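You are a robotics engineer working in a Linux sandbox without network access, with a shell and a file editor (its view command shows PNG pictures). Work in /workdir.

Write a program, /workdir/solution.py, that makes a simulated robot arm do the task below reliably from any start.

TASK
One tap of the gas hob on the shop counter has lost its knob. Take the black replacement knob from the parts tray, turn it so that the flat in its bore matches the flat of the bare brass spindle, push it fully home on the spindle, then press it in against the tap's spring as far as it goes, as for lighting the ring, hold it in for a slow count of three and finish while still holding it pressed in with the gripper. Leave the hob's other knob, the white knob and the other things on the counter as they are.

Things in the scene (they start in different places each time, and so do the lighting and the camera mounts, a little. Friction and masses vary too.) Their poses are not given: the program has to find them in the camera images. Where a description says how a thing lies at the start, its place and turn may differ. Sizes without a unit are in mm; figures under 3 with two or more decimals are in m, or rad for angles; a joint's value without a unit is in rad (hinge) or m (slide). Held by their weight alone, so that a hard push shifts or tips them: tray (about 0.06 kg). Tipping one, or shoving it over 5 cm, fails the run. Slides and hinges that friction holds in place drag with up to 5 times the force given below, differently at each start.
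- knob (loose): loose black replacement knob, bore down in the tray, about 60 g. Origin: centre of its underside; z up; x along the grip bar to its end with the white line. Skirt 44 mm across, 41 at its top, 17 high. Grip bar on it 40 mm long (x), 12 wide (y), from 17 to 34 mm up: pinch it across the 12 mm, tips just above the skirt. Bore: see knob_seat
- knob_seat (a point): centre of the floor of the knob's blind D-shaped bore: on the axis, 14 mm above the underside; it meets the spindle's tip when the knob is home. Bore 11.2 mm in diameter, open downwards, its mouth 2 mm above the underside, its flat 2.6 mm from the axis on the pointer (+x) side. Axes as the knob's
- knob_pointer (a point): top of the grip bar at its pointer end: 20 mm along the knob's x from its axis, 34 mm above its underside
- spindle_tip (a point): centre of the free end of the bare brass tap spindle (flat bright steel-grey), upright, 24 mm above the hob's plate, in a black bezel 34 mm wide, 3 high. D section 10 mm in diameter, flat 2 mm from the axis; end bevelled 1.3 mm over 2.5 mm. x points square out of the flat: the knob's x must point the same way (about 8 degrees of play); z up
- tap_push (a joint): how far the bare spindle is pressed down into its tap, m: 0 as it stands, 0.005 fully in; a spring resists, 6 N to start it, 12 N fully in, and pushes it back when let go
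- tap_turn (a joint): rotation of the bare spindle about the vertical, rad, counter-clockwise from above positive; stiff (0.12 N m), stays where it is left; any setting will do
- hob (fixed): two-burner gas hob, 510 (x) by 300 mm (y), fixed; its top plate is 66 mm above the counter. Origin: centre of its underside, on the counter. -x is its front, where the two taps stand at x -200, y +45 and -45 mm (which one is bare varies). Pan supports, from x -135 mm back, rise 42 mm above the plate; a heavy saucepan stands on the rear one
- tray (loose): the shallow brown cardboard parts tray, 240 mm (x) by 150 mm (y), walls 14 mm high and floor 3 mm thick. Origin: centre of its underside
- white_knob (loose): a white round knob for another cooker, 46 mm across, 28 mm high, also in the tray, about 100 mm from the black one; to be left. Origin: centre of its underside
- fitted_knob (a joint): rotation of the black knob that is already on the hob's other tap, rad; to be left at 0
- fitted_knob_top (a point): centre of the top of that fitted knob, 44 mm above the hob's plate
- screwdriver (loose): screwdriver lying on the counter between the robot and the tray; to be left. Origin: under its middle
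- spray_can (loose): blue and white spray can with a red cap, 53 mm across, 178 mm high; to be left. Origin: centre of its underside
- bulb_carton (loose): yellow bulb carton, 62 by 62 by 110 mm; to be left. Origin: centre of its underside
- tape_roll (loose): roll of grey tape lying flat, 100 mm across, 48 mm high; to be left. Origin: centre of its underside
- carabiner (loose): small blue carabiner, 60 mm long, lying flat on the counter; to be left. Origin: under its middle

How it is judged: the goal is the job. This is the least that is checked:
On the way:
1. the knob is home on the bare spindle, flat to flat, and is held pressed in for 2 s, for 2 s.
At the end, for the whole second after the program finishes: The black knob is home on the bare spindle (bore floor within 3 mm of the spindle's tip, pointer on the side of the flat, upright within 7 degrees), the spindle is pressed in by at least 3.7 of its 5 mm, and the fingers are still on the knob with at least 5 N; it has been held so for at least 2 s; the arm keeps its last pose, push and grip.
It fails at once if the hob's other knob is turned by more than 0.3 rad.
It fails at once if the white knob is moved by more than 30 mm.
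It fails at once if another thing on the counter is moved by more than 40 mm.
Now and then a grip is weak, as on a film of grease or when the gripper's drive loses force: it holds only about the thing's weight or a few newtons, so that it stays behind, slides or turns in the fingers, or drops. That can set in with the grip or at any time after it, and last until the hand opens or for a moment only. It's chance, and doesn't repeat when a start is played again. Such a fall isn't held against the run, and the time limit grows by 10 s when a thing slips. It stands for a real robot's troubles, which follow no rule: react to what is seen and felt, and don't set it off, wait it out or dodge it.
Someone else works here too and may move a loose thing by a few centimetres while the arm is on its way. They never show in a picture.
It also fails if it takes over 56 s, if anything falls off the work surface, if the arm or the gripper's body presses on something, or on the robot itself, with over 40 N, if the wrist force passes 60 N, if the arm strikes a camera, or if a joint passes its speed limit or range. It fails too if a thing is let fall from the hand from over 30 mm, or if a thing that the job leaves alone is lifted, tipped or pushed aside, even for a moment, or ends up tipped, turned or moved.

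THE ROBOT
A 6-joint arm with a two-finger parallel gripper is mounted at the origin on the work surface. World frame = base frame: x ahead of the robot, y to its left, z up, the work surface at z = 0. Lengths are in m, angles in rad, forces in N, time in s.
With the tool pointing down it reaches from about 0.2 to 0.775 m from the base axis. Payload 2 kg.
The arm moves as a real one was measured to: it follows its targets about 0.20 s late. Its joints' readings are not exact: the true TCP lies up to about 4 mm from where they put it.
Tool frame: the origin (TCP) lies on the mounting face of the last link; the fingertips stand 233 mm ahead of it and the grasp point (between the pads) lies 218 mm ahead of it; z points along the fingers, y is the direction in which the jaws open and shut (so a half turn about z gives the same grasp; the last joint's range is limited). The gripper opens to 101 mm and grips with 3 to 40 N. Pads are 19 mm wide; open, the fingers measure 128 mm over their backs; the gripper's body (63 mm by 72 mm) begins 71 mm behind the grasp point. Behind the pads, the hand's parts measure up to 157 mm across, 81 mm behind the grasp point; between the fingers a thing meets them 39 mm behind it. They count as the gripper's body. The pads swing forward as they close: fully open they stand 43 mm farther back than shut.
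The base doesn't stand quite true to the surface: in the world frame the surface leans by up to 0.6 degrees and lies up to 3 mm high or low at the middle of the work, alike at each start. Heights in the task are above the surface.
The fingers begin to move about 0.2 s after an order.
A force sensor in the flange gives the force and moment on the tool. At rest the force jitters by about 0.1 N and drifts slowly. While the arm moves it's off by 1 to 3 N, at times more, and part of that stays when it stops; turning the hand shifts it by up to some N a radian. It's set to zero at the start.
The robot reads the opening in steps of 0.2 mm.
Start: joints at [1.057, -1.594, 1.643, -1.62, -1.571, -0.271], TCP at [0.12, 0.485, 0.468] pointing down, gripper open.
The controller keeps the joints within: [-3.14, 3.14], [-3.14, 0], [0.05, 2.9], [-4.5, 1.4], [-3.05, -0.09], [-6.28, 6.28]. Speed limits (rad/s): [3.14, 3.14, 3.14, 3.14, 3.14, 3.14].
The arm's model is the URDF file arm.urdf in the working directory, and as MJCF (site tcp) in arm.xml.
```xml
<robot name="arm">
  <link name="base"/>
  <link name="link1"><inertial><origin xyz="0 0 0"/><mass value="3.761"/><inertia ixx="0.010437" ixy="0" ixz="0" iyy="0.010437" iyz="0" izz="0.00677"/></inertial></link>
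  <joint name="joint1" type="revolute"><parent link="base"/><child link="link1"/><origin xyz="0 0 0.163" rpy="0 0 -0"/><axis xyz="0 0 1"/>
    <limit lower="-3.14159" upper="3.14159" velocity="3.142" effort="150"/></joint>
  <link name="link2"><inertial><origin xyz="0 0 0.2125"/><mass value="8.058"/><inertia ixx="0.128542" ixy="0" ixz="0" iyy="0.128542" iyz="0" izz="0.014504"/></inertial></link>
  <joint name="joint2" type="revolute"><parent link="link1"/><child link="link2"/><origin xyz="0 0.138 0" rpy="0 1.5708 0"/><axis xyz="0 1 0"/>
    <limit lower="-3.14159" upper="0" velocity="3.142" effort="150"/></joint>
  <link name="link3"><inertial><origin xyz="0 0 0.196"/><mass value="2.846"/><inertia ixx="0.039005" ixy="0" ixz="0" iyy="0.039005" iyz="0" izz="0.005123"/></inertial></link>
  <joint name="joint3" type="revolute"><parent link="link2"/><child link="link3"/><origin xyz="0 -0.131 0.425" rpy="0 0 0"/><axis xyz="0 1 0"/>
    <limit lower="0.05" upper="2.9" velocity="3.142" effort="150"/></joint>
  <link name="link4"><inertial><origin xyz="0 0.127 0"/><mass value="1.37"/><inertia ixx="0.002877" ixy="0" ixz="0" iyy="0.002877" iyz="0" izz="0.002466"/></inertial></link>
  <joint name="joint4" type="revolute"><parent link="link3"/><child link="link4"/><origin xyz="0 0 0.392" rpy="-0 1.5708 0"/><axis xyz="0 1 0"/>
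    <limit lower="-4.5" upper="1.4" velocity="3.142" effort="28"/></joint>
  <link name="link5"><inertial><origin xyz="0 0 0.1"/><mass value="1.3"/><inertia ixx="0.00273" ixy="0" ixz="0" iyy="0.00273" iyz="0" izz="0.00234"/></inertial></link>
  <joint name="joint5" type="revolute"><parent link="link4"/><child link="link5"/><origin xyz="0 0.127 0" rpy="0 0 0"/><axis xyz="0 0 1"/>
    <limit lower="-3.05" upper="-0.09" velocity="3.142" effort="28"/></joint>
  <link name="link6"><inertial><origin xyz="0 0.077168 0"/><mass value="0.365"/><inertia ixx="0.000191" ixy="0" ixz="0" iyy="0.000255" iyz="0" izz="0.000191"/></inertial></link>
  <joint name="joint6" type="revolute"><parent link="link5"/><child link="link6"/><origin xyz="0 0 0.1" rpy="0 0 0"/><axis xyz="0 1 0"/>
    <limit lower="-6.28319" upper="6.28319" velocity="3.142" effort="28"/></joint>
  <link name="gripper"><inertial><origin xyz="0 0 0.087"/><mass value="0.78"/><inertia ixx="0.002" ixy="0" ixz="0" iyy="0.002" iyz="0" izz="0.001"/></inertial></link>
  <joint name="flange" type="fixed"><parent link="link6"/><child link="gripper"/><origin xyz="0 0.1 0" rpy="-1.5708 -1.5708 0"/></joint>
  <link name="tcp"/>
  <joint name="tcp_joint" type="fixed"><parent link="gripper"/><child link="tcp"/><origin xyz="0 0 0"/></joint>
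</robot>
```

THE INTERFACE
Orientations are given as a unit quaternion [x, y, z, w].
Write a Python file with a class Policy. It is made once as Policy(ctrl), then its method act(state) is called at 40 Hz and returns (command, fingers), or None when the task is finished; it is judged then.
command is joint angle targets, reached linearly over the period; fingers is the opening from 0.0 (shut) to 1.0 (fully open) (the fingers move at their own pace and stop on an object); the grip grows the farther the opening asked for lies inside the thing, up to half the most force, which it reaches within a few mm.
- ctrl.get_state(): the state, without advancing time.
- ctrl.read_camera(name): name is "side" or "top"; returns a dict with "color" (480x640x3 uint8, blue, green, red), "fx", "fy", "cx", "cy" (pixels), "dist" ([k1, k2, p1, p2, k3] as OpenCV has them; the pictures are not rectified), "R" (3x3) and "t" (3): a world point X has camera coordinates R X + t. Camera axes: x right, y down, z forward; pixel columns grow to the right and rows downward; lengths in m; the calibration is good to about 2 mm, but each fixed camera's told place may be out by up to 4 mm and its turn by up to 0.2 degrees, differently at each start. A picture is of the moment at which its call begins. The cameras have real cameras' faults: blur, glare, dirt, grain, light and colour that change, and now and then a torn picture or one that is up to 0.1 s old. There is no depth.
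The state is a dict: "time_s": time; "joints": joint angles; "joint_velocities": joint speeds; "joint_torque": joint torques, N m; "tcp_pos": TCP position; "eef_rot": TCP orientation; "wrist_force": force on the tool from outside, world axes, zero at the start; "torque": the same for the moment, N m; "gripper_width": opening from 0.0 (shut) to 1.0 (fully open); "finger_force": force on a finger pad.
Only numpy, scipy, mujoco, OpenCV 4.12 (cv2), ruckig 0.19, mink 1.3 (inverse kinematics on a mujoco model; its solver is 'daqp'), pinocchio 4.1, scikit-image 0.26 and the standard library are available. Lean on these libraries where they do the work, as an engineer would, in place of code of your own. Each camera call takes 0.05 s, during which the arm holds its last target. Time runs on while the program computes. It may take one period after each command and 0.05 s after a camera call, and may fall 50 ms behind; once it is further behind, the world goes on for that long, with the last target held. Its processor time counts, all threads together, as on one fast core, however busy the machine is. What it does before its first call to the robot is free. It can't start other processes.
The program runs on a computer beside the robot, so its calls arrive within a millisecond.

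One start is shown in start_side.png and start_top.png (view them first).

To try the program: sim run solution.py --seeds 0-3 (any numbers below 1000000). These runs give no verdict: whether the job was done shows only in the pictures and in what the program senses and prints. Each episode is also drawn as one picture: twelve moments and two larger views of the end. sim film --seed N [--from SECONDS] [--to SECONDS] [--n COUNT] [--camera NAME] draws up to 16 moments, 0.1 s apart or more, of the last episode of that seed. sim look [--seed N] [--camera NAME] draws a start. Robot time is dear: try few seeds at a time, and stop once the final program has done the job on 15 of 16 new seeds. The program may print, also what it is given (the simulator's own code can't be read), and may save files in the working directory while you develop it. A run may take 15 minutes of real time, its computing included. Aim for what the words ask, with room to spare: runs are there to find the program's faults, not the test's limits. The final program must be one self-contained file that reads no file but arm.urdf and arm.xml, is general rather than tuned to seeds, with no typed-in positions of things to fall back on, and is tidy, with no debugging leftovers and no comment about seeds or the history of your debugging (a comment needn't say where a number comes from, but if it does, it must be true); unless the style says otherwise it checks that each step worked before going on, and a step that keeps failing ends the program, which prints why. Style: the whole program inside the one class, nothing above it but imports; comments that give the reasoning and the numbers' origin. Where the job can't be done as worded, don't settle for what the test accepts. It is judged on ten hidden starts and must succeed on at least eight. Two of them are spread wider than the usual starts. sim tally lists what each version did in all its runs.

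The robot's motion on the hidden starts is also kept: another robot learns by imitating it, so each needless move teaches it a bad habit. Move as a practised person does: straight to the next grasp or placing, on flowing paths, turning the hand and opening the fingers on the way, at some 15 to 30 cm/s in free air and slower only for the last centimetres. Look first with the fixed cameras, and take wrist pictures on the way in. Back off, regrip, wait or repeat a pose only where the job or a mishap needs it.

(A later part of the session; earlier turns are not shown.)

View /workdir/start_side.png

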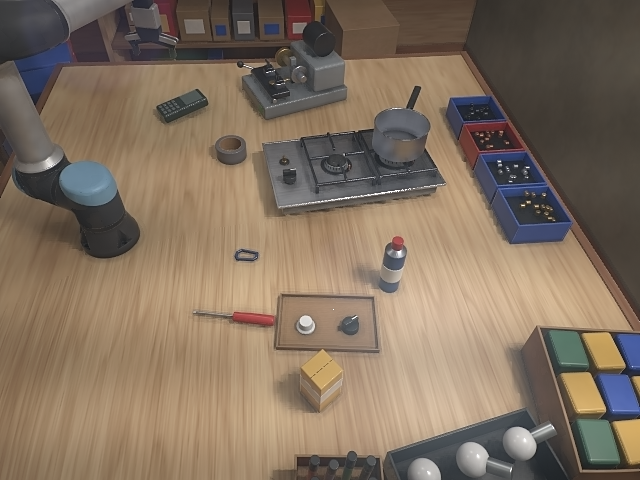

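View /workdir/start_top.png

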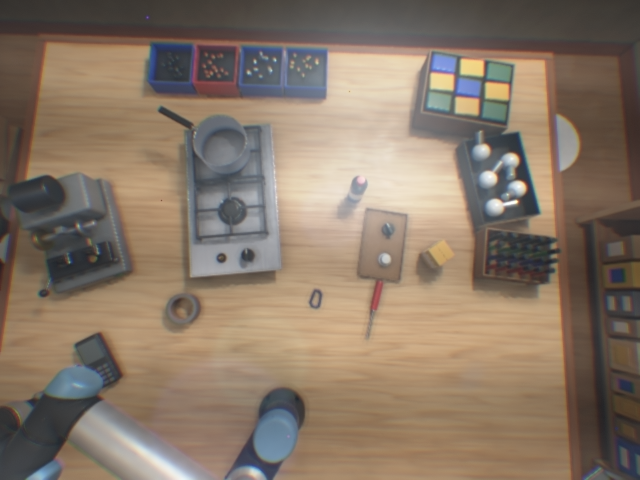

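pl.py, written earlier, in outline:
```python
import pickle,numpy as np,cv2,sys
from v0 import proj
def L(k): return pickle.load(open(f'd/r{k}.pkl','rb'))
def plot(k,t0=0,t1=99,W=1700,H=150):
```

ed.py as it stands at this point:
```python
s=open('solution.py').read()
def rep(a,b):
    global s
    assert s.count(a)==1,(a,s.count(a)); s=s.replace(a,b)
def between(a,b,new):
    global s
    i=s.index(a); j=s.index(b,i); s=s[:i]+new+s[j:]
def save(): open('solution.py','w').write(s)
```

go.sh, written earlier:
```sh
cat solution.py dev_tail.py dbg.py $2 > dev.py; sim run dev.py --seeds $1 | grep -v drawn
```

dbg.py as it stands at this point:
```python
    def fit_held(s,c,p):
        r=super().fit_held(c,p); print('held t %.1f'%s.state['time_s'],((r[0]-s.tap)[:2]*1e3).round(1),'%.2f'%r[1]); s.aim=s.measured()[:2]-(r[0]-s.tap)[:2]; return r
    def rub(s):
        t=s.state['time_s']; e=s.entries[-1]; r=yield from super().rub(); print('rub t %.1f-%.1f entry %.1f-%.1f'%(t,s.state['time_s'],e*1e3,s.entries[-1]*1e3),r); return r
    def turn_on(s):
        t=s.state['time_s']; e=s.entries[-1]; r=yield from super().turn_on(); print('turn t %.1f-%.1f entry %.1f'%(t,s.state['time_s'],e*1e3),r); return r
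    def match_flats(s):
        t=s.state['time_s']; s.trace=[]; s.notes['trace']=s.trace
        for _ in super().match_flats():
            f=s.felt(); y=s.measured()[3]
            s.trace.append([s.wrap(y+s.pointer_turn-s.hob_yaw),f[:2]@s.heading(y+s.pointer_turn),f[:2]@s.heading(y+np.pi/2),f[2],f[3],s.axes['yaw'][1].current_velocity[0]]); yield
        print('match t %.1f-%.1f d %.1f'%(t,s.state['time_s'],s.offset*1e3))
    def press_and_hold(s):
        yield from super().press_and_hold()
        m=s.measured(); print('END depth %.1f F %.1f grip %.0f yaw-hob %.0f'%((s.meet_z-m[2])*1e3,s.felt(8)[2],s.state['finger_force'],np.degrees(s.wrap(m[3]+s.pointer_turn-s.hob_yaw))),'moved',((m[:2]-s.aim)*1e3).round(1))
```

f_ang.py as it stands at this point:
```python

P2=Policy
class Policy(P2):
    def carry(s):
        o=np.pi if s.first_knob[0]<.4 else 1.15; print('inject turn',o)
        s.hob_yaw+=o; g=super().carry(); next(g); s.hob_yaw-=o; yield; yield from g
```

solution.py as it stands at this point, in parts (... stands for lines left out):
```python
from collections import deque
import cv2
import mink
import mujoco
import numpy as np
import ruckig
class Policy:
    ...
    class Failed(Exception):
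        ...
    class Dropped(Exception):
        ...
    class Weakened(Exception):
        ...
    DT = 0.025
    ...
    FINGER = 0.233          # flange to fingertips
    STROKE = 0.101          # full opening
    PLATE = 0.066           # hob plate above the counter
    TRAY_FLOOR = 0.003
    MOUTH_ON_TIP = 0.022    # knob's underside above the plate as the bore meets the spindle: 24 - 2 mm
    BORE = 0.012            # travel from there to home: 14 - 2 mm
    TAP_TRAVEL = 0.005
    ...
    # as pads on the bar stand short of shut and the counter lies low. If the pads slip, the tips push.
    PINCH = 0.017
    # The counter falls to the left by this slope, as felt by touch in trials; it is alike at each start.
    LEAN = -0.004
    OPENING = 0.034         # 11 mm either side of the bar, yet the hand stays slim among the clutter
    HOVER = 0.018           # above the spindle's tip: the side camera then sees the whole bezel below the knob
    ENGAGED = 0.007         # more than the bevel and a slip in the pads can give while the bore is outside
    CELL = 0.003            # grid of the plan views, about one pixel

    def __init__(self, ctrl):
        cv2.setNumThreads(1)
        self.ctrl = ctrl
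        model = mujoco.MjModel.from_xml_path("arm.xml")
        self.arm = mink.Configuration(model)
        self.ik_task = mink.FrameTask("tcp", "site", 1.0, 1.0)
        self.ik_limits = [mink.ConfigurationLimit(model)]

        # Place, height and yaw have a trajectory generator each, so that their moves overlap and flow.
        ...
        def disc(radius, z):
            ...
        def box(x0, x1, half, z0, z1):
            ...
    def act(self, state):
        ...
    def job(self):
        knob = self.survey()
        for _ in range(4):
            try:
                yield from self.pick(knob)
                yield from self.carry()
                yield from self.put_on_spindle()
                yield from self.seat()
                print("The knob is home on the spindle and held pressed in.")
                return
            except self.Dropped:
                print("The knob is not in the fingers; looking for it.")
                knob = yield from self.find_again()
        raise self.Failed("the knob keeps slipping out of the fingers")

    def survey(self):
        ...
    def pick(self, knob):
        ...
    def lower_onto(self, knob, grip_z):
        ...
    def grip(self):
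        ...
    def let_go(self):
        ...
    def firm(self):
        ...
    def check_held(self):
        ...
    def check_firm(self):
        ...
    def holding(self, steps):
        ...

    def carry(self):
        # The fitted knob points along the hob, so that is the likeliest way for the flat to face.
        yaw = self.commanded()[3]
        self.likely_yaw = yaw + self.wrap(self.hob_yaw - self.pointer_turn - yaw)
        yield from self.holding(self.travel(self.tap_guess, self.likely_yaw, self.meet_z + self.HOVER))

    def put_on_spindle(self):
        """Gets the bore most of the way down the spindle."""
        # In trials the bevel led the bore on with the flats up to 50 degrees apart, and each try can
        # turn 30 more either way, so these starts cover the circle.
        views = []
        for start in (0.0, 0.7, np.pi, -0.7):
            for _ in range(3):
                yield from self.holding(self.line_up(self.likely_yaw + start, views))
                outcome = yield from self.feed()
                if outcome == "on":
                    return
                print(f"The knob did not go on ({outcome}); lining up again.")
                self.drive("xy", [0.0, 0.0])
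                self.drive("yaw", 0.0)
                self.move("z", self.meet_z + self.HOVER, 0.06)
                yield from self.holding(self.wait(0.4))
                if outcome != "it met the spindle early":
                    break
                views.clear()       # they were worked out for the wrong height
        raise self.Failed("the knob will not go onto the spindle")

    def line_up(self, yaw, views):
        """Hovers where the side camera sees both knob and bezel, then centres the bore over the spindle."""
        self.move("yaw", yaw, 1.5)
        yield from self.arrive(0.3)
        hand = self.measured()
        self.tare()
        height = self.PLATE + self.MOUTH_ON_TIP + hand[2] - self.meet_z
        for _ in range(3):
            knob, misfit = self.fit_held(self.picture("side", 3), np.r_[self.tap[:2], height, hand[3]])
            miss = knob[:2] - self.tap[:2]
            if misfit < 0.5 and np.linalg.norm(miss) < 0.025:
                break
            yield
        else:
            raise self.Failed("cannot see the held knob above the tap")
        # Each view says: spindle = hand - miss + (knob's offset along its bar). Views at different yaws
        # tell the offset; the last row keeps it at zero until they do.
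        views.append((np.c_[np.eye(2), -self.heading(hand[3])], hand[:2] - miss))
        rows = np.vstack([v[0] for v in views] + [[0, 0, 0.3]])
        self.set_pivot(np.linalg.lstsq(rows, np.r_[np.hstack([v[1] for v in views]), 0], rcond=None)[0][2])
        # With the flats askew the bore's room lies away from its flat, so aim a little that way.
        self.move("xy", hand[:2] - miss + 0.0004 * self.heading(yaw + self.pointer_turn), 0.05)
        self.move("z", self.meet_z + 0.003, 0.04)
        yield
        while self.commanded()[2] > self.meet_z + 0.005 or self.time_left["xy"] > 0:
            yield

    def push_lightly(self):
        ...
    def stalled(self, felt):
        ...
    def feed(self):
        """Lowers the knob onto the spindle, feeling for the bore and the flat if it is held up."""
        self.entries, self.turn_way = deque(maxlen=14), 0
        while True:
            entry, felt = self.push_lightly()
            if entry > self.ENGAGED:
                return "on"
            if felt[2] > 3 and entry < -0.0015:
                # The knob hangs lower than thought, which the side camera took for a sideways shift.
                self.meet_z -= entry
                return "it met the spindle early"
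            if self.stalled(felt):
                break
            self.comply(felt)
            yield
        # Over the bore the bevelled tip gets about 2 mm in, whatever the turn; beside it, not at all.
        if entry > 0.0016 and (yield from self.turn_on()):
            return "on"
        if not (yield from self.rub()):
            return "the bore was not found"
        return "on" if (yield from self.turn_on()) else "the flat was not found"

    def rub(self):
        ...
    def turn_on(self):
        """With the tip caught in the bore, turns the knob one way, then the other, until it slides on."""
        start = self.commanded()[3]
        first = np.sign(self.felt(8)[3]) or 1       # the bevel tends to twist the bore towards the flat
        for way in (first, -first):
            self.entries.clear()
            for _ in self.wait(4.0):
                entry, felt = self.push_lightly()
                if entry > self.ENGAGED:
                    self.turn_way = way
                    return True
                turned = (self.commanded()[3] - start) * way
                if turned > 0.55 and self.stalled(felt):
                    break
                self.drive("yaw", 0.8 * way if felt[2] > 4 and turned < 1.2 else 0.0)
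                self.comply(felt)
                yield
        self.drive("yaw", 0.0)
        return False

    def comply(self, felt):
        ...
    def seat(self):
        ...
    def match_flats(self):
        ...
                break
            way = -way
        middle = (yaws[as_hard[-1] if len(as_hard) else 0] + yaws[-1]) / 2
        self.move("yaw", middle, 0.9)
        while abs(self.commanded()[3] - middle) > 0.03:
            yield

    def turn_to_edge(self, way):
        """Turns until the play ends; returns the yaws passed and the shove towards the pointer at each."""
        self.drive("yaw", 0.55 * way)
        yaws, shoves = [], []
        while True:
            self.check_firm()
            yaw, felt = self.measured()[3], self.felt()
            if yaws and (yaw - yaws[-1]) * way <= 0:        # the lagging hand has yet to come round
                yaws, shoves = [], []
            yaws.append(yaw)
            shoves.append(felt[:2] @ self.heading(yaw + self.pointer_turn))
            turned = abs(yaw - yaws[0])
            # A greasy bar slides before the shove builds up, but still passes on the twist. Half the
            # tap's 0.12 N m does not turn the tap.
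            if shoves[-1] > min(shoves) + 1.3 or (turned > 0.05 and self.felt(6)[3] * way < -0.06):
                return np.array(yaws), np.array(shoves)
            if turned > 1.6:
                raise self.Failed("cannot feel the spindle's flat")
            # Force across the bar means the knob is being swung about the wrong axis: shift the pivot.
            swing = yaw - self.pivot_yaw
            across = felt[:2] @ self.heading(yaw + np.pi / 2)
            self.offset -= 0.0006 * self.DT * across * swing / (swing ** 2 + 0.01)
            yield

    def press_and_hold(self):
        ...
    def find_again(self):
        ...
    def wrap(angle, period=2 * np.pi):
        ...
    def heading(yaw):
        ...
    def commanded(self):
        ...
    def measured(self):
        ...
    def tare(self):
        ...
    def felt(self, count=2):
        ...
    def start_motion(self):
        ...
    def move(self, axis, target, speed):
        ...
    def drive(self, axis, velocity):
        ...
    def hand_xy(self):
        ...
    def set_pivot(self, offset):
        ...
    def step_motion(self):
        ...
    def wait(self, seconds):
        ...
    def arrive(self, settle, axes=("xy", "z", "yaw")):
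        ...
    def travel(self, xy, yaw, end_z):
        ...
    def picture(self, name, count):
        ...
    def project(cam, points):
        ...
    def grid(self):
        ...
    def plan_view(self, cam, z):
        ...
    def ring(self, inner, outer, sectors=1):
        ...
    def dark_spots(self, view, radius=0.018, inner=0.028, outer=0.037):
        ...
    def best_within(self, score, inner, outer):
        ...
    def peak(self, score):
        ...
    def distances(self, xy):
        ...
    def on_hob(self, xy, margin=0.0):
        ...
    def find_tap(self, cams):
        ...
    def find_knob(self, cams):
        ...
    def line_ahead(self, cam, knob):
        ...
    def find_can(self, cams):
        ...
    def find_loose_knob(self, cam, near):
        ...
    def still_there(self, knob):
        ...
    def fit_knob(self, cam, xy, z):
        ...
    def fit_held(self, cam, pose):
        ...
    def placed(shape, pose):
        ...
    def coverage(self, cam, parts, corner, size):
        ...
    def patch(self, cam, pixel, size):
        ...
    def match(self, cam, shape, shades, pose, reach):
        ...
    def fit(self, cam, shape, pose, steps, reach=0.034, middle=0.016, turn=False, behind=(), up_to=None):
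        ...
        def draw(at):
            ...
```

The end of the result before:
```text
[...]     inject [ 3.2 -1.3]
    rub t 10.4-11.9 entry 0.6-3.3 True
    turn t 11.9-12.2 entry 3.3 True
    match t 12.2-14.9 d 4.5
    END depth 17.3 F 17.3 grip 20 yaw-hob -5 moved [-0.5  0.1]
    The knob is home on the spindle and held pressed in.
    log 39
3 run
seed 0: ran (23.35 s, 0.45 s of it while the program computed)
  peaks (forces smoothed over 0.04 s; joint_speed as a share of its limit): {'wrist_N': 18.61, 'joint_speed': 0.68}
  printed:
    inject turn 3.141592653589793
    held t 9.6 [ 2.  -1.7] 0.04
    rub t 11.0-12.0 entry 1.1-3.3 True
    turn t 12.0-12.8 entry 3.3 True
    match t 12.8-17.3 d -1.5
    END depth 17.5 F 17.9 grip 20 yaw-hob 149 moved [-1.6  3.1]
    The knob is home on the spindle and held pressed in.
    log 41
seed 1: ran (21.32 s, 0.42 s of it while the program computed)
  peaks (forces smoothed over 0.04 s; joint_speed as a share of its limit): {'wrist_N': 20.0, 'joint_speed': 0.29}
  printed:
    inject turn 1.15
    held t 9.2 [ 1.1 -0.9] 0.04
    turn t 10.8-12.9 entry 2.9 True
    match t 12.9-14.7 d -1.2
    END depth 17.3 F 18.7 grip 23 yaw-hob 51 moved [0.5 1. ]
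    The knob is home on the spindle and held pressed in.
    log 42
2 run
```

```bash
cd /workdir; python -c "
from pl import *
cv2.imwrite('z2.png',np.hstack([plot(41,10,20,680,150),plot(42,10,18,680,150),plot(40,10,18,680,150)]))
for k in (41,42):
  t=np.array(L(k)['notes']['trace']); t[:,0]=np.degrees(t[:,0]); np.set_printoptions(precision=3,suppress=True); print(t[::5])
"
```

View /workdir/z2.png

```text
[[-161.817    1.691   -2.498    6.356   -0.048    0.792]
 [-158.769    1.876   -1.008    7.193   -0.057    0.45 ]
 [-154.734    2.083    0.118    7.212   -0.075    0.   ]
 [-152.304    1.869    0.601    8.211   -0.07     0.   ]
 [-151.377    1.56     0.858    8.266   -0.084    0.417]
 [-150.273    1.379    1.287    8.6     -0.086    0.55 ]
 [-147.663    1.524    2.055    7.668   -0.106    0.381]
 [-144.494    1.926    3.158    7.656   -0.109   -0.342]
 [-143.196    2.004    2.919    7.937   -0.099   -0.55 ]
 [-144.796    1.781    2.45     8.739   -0.067   -0.55 ]
 [-147.937    1.209    0.935    8.472   -0.058   -0.55 ]
 [-151.629    0.69     1.213    7.338   -0.041   -0.55 ]
 [-155.494    0.103    1.961    6.908   -0.043   -0.55 ]
 [-159.416   -0.419    2.898    6.806   -0.032   -0.55 ]
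 [-163.348   -0.932    2.925    6.785   -0.02    -0.55 ]
 [-167.286   -1.248    2.278    6.352   -0.015   -0.55 ]
 [-171.223   -1.727    1.425    6.046   -0.023   -0.55 ]
 [-175.159   -1.998    0.323    5.722   -0.012   -0.55 ]
 [-179.095   -2.878   -0.44     4.474   -0.006   -0.55 ]
 [ 176.968   -3.942   -1.037    2.604   -0.      -0.55 ]
 [ 173.032   -4.512   -1.839    0.863    0.012   -0.55 ]
 [ 169.089   -4.95    -1.902    1.101    0.028   -0.55 ]
 [ 165.147   -5.443   -1.462    0.84     0.046   -0.55 ]
 [ 161.206   -5.848   -1.046    0.66     0.043   -0.55 ]
 [ 157.263   -6.039   -0.471    0.268    0.04    -0.55 ]
 [ 153.321   -6.337   -0.339    0.082    0.035   -0.55 ]
 [ 149.38    -6.249   -0.247    0.575    0.038   -0.55 ]
 [ 145.439   -6.217   -0.141    0.239    0.036   -0.55 ]
 [ 141.5     -6.016    0.058    0.807    0.046   -0.55 ]
 [ 137.561   -5.994   -0.194    0.608    0.042   -0.55 ]
 [ 133.622   -5.779   -0.269    0.673    0.053   -0.55 ]
 [ 129.69    -5.542   -0.472    0.413    0.079   -0.25 ]
 [ 126.304   -5.337   -0.558    1.351    0.075    0.5  ]
 [ 125.613   -5.326   -0.136    0.989    0.066    0.9  ]
 [ 128.658   -5.725   -0.381    1.085    0.031    0.9  ]
 [ 133.915   -6.393   -0.22    -0.297    0.02     0.897]]
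[[76.726 -0.285 -0.285  6.017  0.047 -0.8  ]
 [71.023  0.255 -1.064  3.727 -0.006 -0.35 ]
 [66.177  1.254 -2.958  0.953 -0.036  0.   ]
 [63.717 -0.54  -0.737  5.434 -0.056  0.   ]
 [62.838 -1.015  0.146  6.01  -0.077 -0.299]
 [62.039 -1.245  0.649  6.119 -0.051 -0.55 ]
 [59.737 -1.528  1.463  5.465 -0.039 -0.55 ]
 [56.381  0.278 -0.127 -0.419 -0.05  -0.55 ]
 [52.645  2.691 -1.859 -5.611 -0.067 -0.1  ]
 [49.654  1.659 -1.569 -3.805 -0.113  0.517]
 [49.529  1.393 -0.808 -3.246 -0.084  0.55 ]
 [51.905  1.445 -1.078 -2.699 -0.131  0.55 ]
 [55.335  1.461 -0.945 -2.554 -0.034  0.25 ]
 [58.568  1.166 -0.303 -2.334 -0.093 -0.5  ]
 [59.228  1.546 -1.164 -2.44  -0.052 -0.755]]
```

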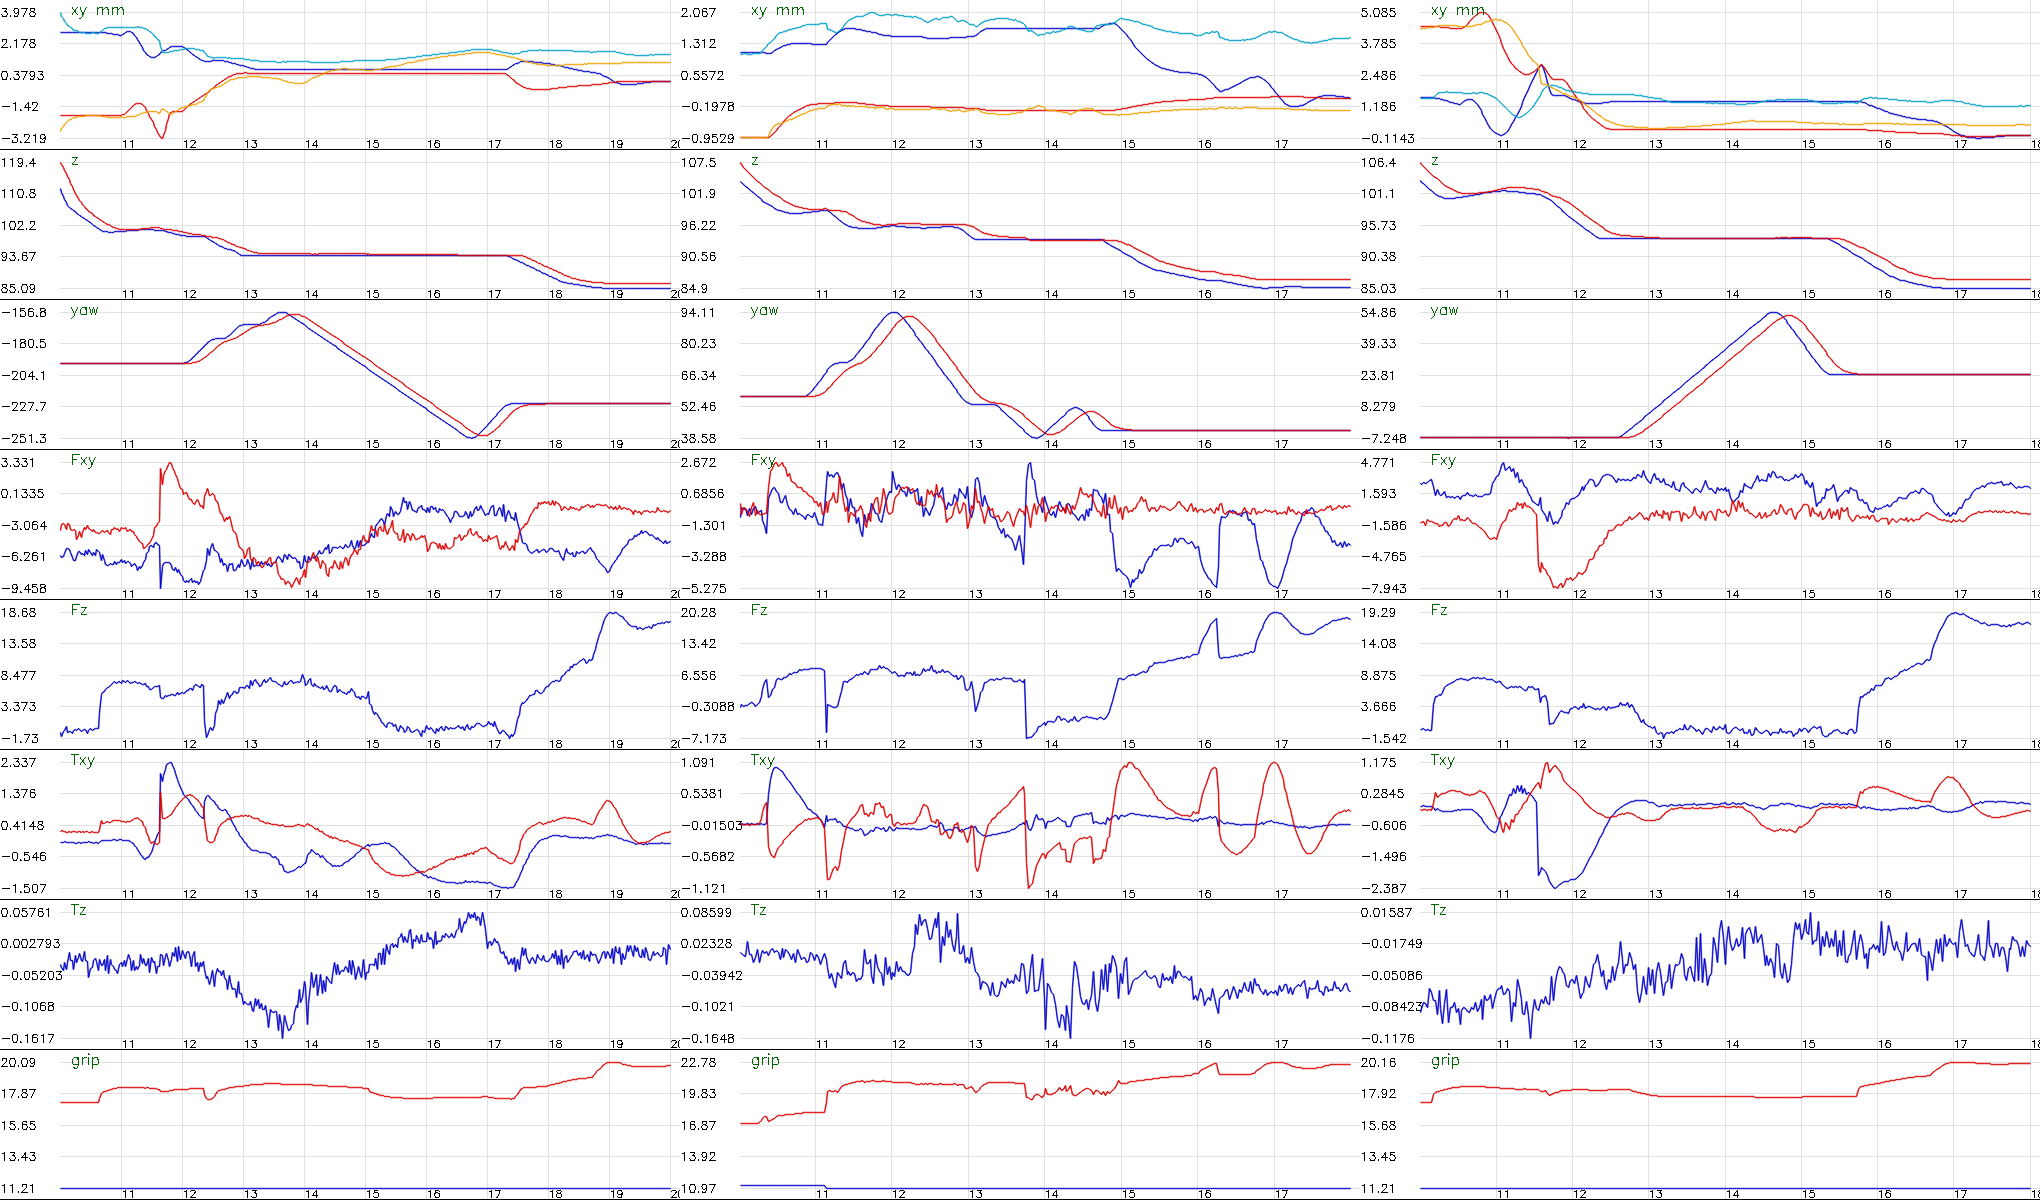

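```bash
cd /workdir; cat > tw.py <<'E'
from pl import *
for k in map(int,sys.argv[1:]):
    g=L(k)['log']; z=g[:,3]
    i=np.flatnonzero(z>z[-1]+.003); i=i[-1]
    while abs(z[i]-z[i-6])>1e-6: i-=1
    z0=g[i,7]; h=np.flatnonzero((g[:,0]>6)&(abs(g[:,7]-z0-.028)<.0008)&(g[:,0]<g[i,0]))[-6:]
    f0=g[h,11].mean(); a=g[i:]; d=(z0-a[:,7])*1e3
    print(k,'before %.1f'%(g[i-8:i,11].mean()-f0),[float(round(a[(d>x)&(d<x+.5),11].mean()-f0,1)) for x in(.2,.7,1.2,1.7)])
E
python tw.py $(seq 21 42)
```

```text
21 before -0.2 [0.3, 0.1, 0.6, 5.5]
22 before -0.2 [-0.4, -0.5, -0.3, 3.6]
23 before -0.9 [-0.5, -0.6, -0.2, 4.1]
24 before -0.8 [-1.6, -0.7, -1.0, 4.2]
25 before -0.6 [-0.9, -0.7, -0.5, 5.1]
26 before 0.0 [-0.2, -0.2, 2.0, 5.3]
27 before -0.2 [-0.1, -1.0, 3.2, 5.5]
28 before 0.2 [-0.0, 0.1, 1.8, 6.1]
29 before -0.3 [-0.7, -1.1, 0.4, 5.3]
30 before -0.7 [-0.9, -0.8, -0.8, 3.8]
31 before -0.3 [-0.4, -0.3, 2.6, 5.3]
32 before -0.5 [-0.0, -0.2, 2.7, 5.6]
33 before -0.1 [0.1, -0.1, 0.1, 5.1]
34 before 0.2 [-0.6, -0.5, -0.5, 2.1]
35 before -0.2 [-0.8, -0.7, 2.1, 3.3]
36 before -0.4 [0.1, 0.2, 5.2, 6.3]
37 before -0.9 [-0.5, -0.1, 0.4, 5.6]
38 before -0.1 [-0.3, -0.4, 1.9, 5.5]
39 before -0.3 [0.5, -0.3, -0.2, 4.5]
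40 before -0.4 [-0.9, -0.6, 3.6, 5.7]
41 before 0.1 [4.5, 5.4, 5.6, 6.2]
42 before -2.9 [5.5, 6.2, 6.5, 6.7]
```

```bash
cd /workdir; python - <<'E'
from ed import *
rep("                yield from self.seat()\n","                yield from self.with_firm_grip(self.press_and_hold)\n")
between("    def put_on_spindle","    def line_up",'''    def put_on_spindle(self):
        """Gets the bore most of the way down the spindle, flat to flat."""
        # Each try can turn the knob a long way, so a few starts cover the circle.
        starts, views = deque([0.0, 0.7, -0.7, np.pi]), []
        for _ in range(5):
            yield from self.holding(self.line_up(self.likely_yaw + starts[0], views))
            trouble = yield from self.feed()
            if not trouble:
                trouble = yield from self.with_firm_grip(self.match_flats)
            if not trouble:
                return
            print(f"The knob did not go on properly ({trouble}); lining up again.")
            self.drive("xy", [0.0, 0.0])
            self.drive("yaw", 0.0)
            self.move("z", self.meet_z + self.HOVER, 0.05)
            while self.measured()[2] < self.meet_z + 0.001:
                self.check_held()
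                yield
            if trouble == self.MET_EARLY:
                views.clear()       # they were worked out for the wrong height
            elif trouble == self.WEDGED and np.pi in starts and starts[0] != np.pi:
                # A false middle is felt where the flats face opposite ways.
                starts = deque([np.pi, 0.7, -0.7, 0.0])
            else:
                starts.rotate(-1)
        raise self.Failed("the knob will not go onto the spindle")

''')
rep("    CELL = 0.003            # grid of the plan views, about one pixel\n",'''    CELL = 0.003            # grid of the plan views, about one pixel

    MET_EARLY = "it met the spindle early"
    WEDGED = "it is wedged"
''')
rep('''feeling for the bore and the flat if it is held up."""''','''feeling for the bore if it is held up; returns any trouble."""''')
rep('''            if entry > self.ENGAGED:
                return "on"''','''            if entry > self.ENGAGED:
                return None''')
rep('return "it met the spindle early"\n            if','return self.MET_EARLY\n            if')
rep('''(yield from self.turn_on()):
            return "on"''','''(yield from self.turn_on()):
            return None''')
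rep('return "on" if','return None if')
between("    def seat(","    def turn_to_edge",'''    def with_firm_grip(self, step):
        """Runs a step with the knob on the spindle, starting it over with a fresh hold if the grip fades."""
        for _ in range(3):
            try:
                return (yield from step())
            except self.Weakened:
                print("The grip has weakened; taking a fresh hold.")
                # At this height the knob rests home on the spindle with the spring relaxed.
                self.drive("xy", [0.0, 0.0])
                self.drive("yaw", 0.0)
                self.move("z", self.meet_z - self.BORE, 0.02)
                yield from self.arrive(0.1)
                yield from self.let_go()
                yield from self.grip()
        raise self.Failed("the grip keeps fading")

    def match_flats(self):
        """Turns the knob to the middle of its play; returns any trouble.

        The bore also goes on askew, wedged. Turned off the middle either way, a corner of the spindle
        shoves the bore's flat towards the pointer, so the middle lies halfway between equal shoves.
        """
        # Short of home, so that the spring does not load the bore.
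        self.move("z", self.meet_z - self.BORE + 0.003, 0.012)
        self.drive("yaw", 0.0)
        for _ in self.holding(self.arrive(0.2, ["z"])):
            self.comply(self.felt())
            yield
        self.drive("xy", [0.0, 0.0])
        self.set_pivot(self.offset)
        # A wedged bore is twisted towards the flat.
        twist = self.felt(8)[3]
        way = (abs(twist) < 0.02 and self.turn_way) or np.sign(twist) or 1
        for way in (way, -way):
            passed = yield from self.turn_to_edge(way)
            if passed is None:
                return "its flat was not felt"
            yaws, shoves = passed
            lowest = np.argmin(shoves)
            as_hard = np.flatnonzero(shoves[:lowest] >= max(shoves[-1], shoves[lowest] + 1))
            if len(as_hard):        # this one turn has crossed the whole play
                break
        middle = (yaws[as_hard[-1] if len(as_hard) else 0] + yaws[-1]) / 2
        self.move("yaw", middle, 0.9)
        while abs(self.commanded()[3] - middle) > 0.03:
            yield
        # The proof is the next millimetre towards home: in trials a matched knob slid with under 1 N
        # and a wedged one dragged with over 4 N.
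        top = self.measured()[2]
        self.drive("z", -0.008)
        for _ in self.holding(self.wait(1.0)):
            if self.measured()[2] < top - 0.001:
                break
            self.comply(self.felt())
            yield
        return self.WEDGED if self.felt(4)[2] > 2.5 else None

''')
between("            # A greasy bar slides","            # Force across",'''            twist = self.felt(6)[3] * way
            # It is no edge while the twist still draws the knob onwards. A greasy bar slides before the
            # shove builds up but still passes on the twist; half the tap's 0.12 N m does not turn the tap.
            if (shoves[-1] > min(shoves) + 1.3 and twist < self.bias_room(yaw)) or (turned > 0.05 and twist < -0.06):
                return np.array(yaws), np.array(shoves)
            if turned > 1.9:
                return None
''')
rep('''            # Force across''','''            # Force across''')
rep("twist < self.bias_room(yaw)","twist < 0.03")
rep('returns the yaws passed and the shove towards the pointer at each."""','returns the yaws passed and the shove at each, or None."""')
save()
d=open('dbg.py').read()
d=d.replace("        for _ in super().match_flats():\n","        g=super().match_flats()\n        while True:\n            try: next(g)\n            except StopIteration as e: r=e.value; break\n").replace("s.offset*1e3))","s.offset*1e3),'slide %.1f'%s.felt(4)[2],r); return r")
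open('dbg.py','w').write(d)
E
cat > f_ang.py <<'E'

P2=Policy
class Policy(P2):
    def carry(s):
        x=s.first_knob[0]; o={384:np.pi,551:1.15,388:-.8,594:-1.4,526:-.4,427:-.6}[min((384,551,388,594,526,427),key=lambda v:abs(v-x*1e3))]; print('inject turn',o)
        s.hob_yaw+=o; g=super().carry(); next(g); s.hob_yaw-=o; yield; yield from g
E
sh go.sh 0-3 f_ang.py;sh go.sh 5-6 f_ang.py
```

```text
seed 0: ran (34.1 s, 0.47 s of it while the program computed)
  peaks (forces smoothed over 0.04 s; joint_speed as a share of its limit): {'wrist_N': 18.69, 'joint_speed': 0.68}
  printed:
    inject turn 3.141592653589793
    held t 9.6 [ 2.  -1.7] 0.04
    rub t 11.1-12.1 entry 1.3-3.4 True
    turn t 12.1-12.9 entry 3.4 True
    match t 12.9-17.0 d -1.4 slide 5.4 it is wedged
    The knob did not go on properly (it is wedged); lining up again.
    held t 20.7 [-0.3  1.8] 0.08
    match t 22.4-28.1 d -1.3 slide 0.9 None
    END depth 17.5 F 18.1 grip 21 yaw-hob -25 moved [0.3 0.5]
    The knob is home on the spindle and held pressed in.
    log 43
seed 1: ran (52.15 s, 0.47 s of it while the program computed)
  peaks (forces smoothed over 0.04 s; joint_speed as a share of its limit): {'wrist_N': 7.78, 'joint_speed': 0.47}
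  printed:
    inject turn 1.15
    held t 9.2 [ 1.1 -0.8] 0.04
    turn t 11.5-12.1 entry 6.4 True
    match t 12.1-14.9 d 1.3 slide 3.3 it is wedged
    The knob did not go on properly (it is wedged); lining up again.
    held t 18.7 [-0.9 -0.2] 0.10
    turn t 20.2-21.5 entry 2.3 True
    match t 21.5-24.4 d 1.8 slide 6.5 it is wedged
    The knob did not go on properly (it is wedged); lining up again.
    held t 26.4 [-1.   0.2] 0.04
    turn t 28.0-29.6 entry 2.4 True
    match t 29.6-32.5 d 2.2 slide 6.6 it is wedged
    The knob did not go on properly (it is wedged); lining up again.
    held t 34.7 [-2.2  0.2] 0.08
    rub t 36.2-37.1 entry 1.2-3.3 True
    turn t 37.1-38.2 entry 3.3 True
    match t 38.2-41.8 d 1.8 slide 6.8 it is wedged
    The knob did not go on properly (it is wedged); lining up again.
    held t 43.8 [-1.1  0.4] 0.04
    turn t 45.4-46.7 entry 2.5 True
    match t 46.7-50.3 d 2.8 slide 6.5 it is wedged
    The knob did not go on properly (it is wedged); lining up again.
    Stopped: the knob will not go onto the spindle.
    log 45
seed 2: ran (26.8 s, 0.7 s of it while the program computed)
  peaks (forces smoothed over 0.04 s; joint_speed as a share of its limit): {'wrist_N': 18.37, 'joint_speed': 0.4}
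  printed:
    inject turn -0.8
    The knob is not in the fingers; looking for it.
    inject turn -0.8
    held t 14.0 [3.2 2.5] 0.02
    turn t 15.9-16.7 entry 5.1 True
    match t 16.7-20.9 d -4.8 slide 0.2 None
    END depth 17.4 F 18.3 grip 20 yaw-hob 8 moved [2.  4.1]
    The knob is home on the spindle and held pressed in.
    log 44
seed 3: stopped at 56.00 s: out of time (56.0 s, 0.49 s of it while the program computed)
  peaks (forces smoothed over 0.04 s; joint_speed as a share of its limit): {'wrist_N': 8.49, 'joint_speed': 0.48}
  printed:
    inject turn -1.4
    held t 10.0 [ 2.4 -8.5] 0.09
    turn t 11.6-13.1 entry 2.9 True
    match t 13.1-16.6 d 1.4 slide 4.9 it is wedged
    The knob did not go on properly (it is wedged); lining up again.
    held t 21.1 [-2.4  1.4] 0.07
    rub t 22.4-24.8 entry 0.2-2.2 True
    turn t 24.8-26.4 entry 2.2 True
    match t 26.4-31.9 d 1.0 slide 4.5 it is wedged
    The knob did not go on properly (it is wedged); lining up again.
    held t 35.9 [-1.2 -0.1] 0.09
    match t 37.7-40.2 d -0.1 slide 4.7 it is wedged
    The knob did not go on properly (it is wedged); lining up again.
    held t 42.9 [-1.9  3.9] 0.08
    rub t 44.3-46.5 entry 0.0-1.8 True
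    turn t 46.5-49.2 entry 1.8 False
    The knob did not go on properly (the flat was not found); lining up again.
    held t 52.4 [-2.5  2.1] 0.09
    log 46
4 run
seed 5: ran (39.84 s, 0.44 s of it while the program computed)
  peaks (forces smoothed over 0.04 s; joint_speed as a share of its limit): {'wrist_N': 18.09, 'joint_speed': 0.47}
  printed:
    inject turn -0.4
    held t 9.1 [ 1.1 -4.1] 0.03
    turn t 11.0-11.7 entry 5.0 True
    match t 11.7-15.6 d 0.0 slide 6.0 it is wedged
    The knob did not go on properly (it is wedged); lining up again.
    held t 17.8 [-0.5  0.4] 0.03
    rub t 19.2-20.3 entry 1.6-4.1 True
    turn t 20.3-21.4 entry 4.1 True
    match t 21.4-25.2 d -0.9 slide 7.3 it is wedged
    The knob did not go on properly (it is wedged); lining up again.
    held t 28.4 [ 0.9 -1.3] 0.03
    match t 30.0-34.0 d 1.0 slide 0.7 None
    END depth 16.9 F 17.8 grip 23 yaw-hob 33 moved [ 0.3 -0.4]
    The knob is home on the spindle and held pressed in.
    log 48
seed 6: ran (21.44 s, 0.44 s of it while the program computed)
  peaks (forces smoothed over 0.04 s; joint_speed as a share of its limit): {'wrist_N': 18.9, 'joint_speed': 0.32}
  printed:
    inject turn -0.6
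    held t 8.6 [-2.  -4.4] 0.07
    rub t 10.0-11.6 entry 1.2-2.5 True
    turn t 11.6-12.6 entry 2.5 True
    match t 12.6-15.6 d -0.6 slide 1.5 None
    END depth 17.1 F 17.9 grip 21 yaw-hob 2 moved [ 0.9 -0.1]
    The knob is home on the spindle and held pressed in.
    log 47
2 run
```

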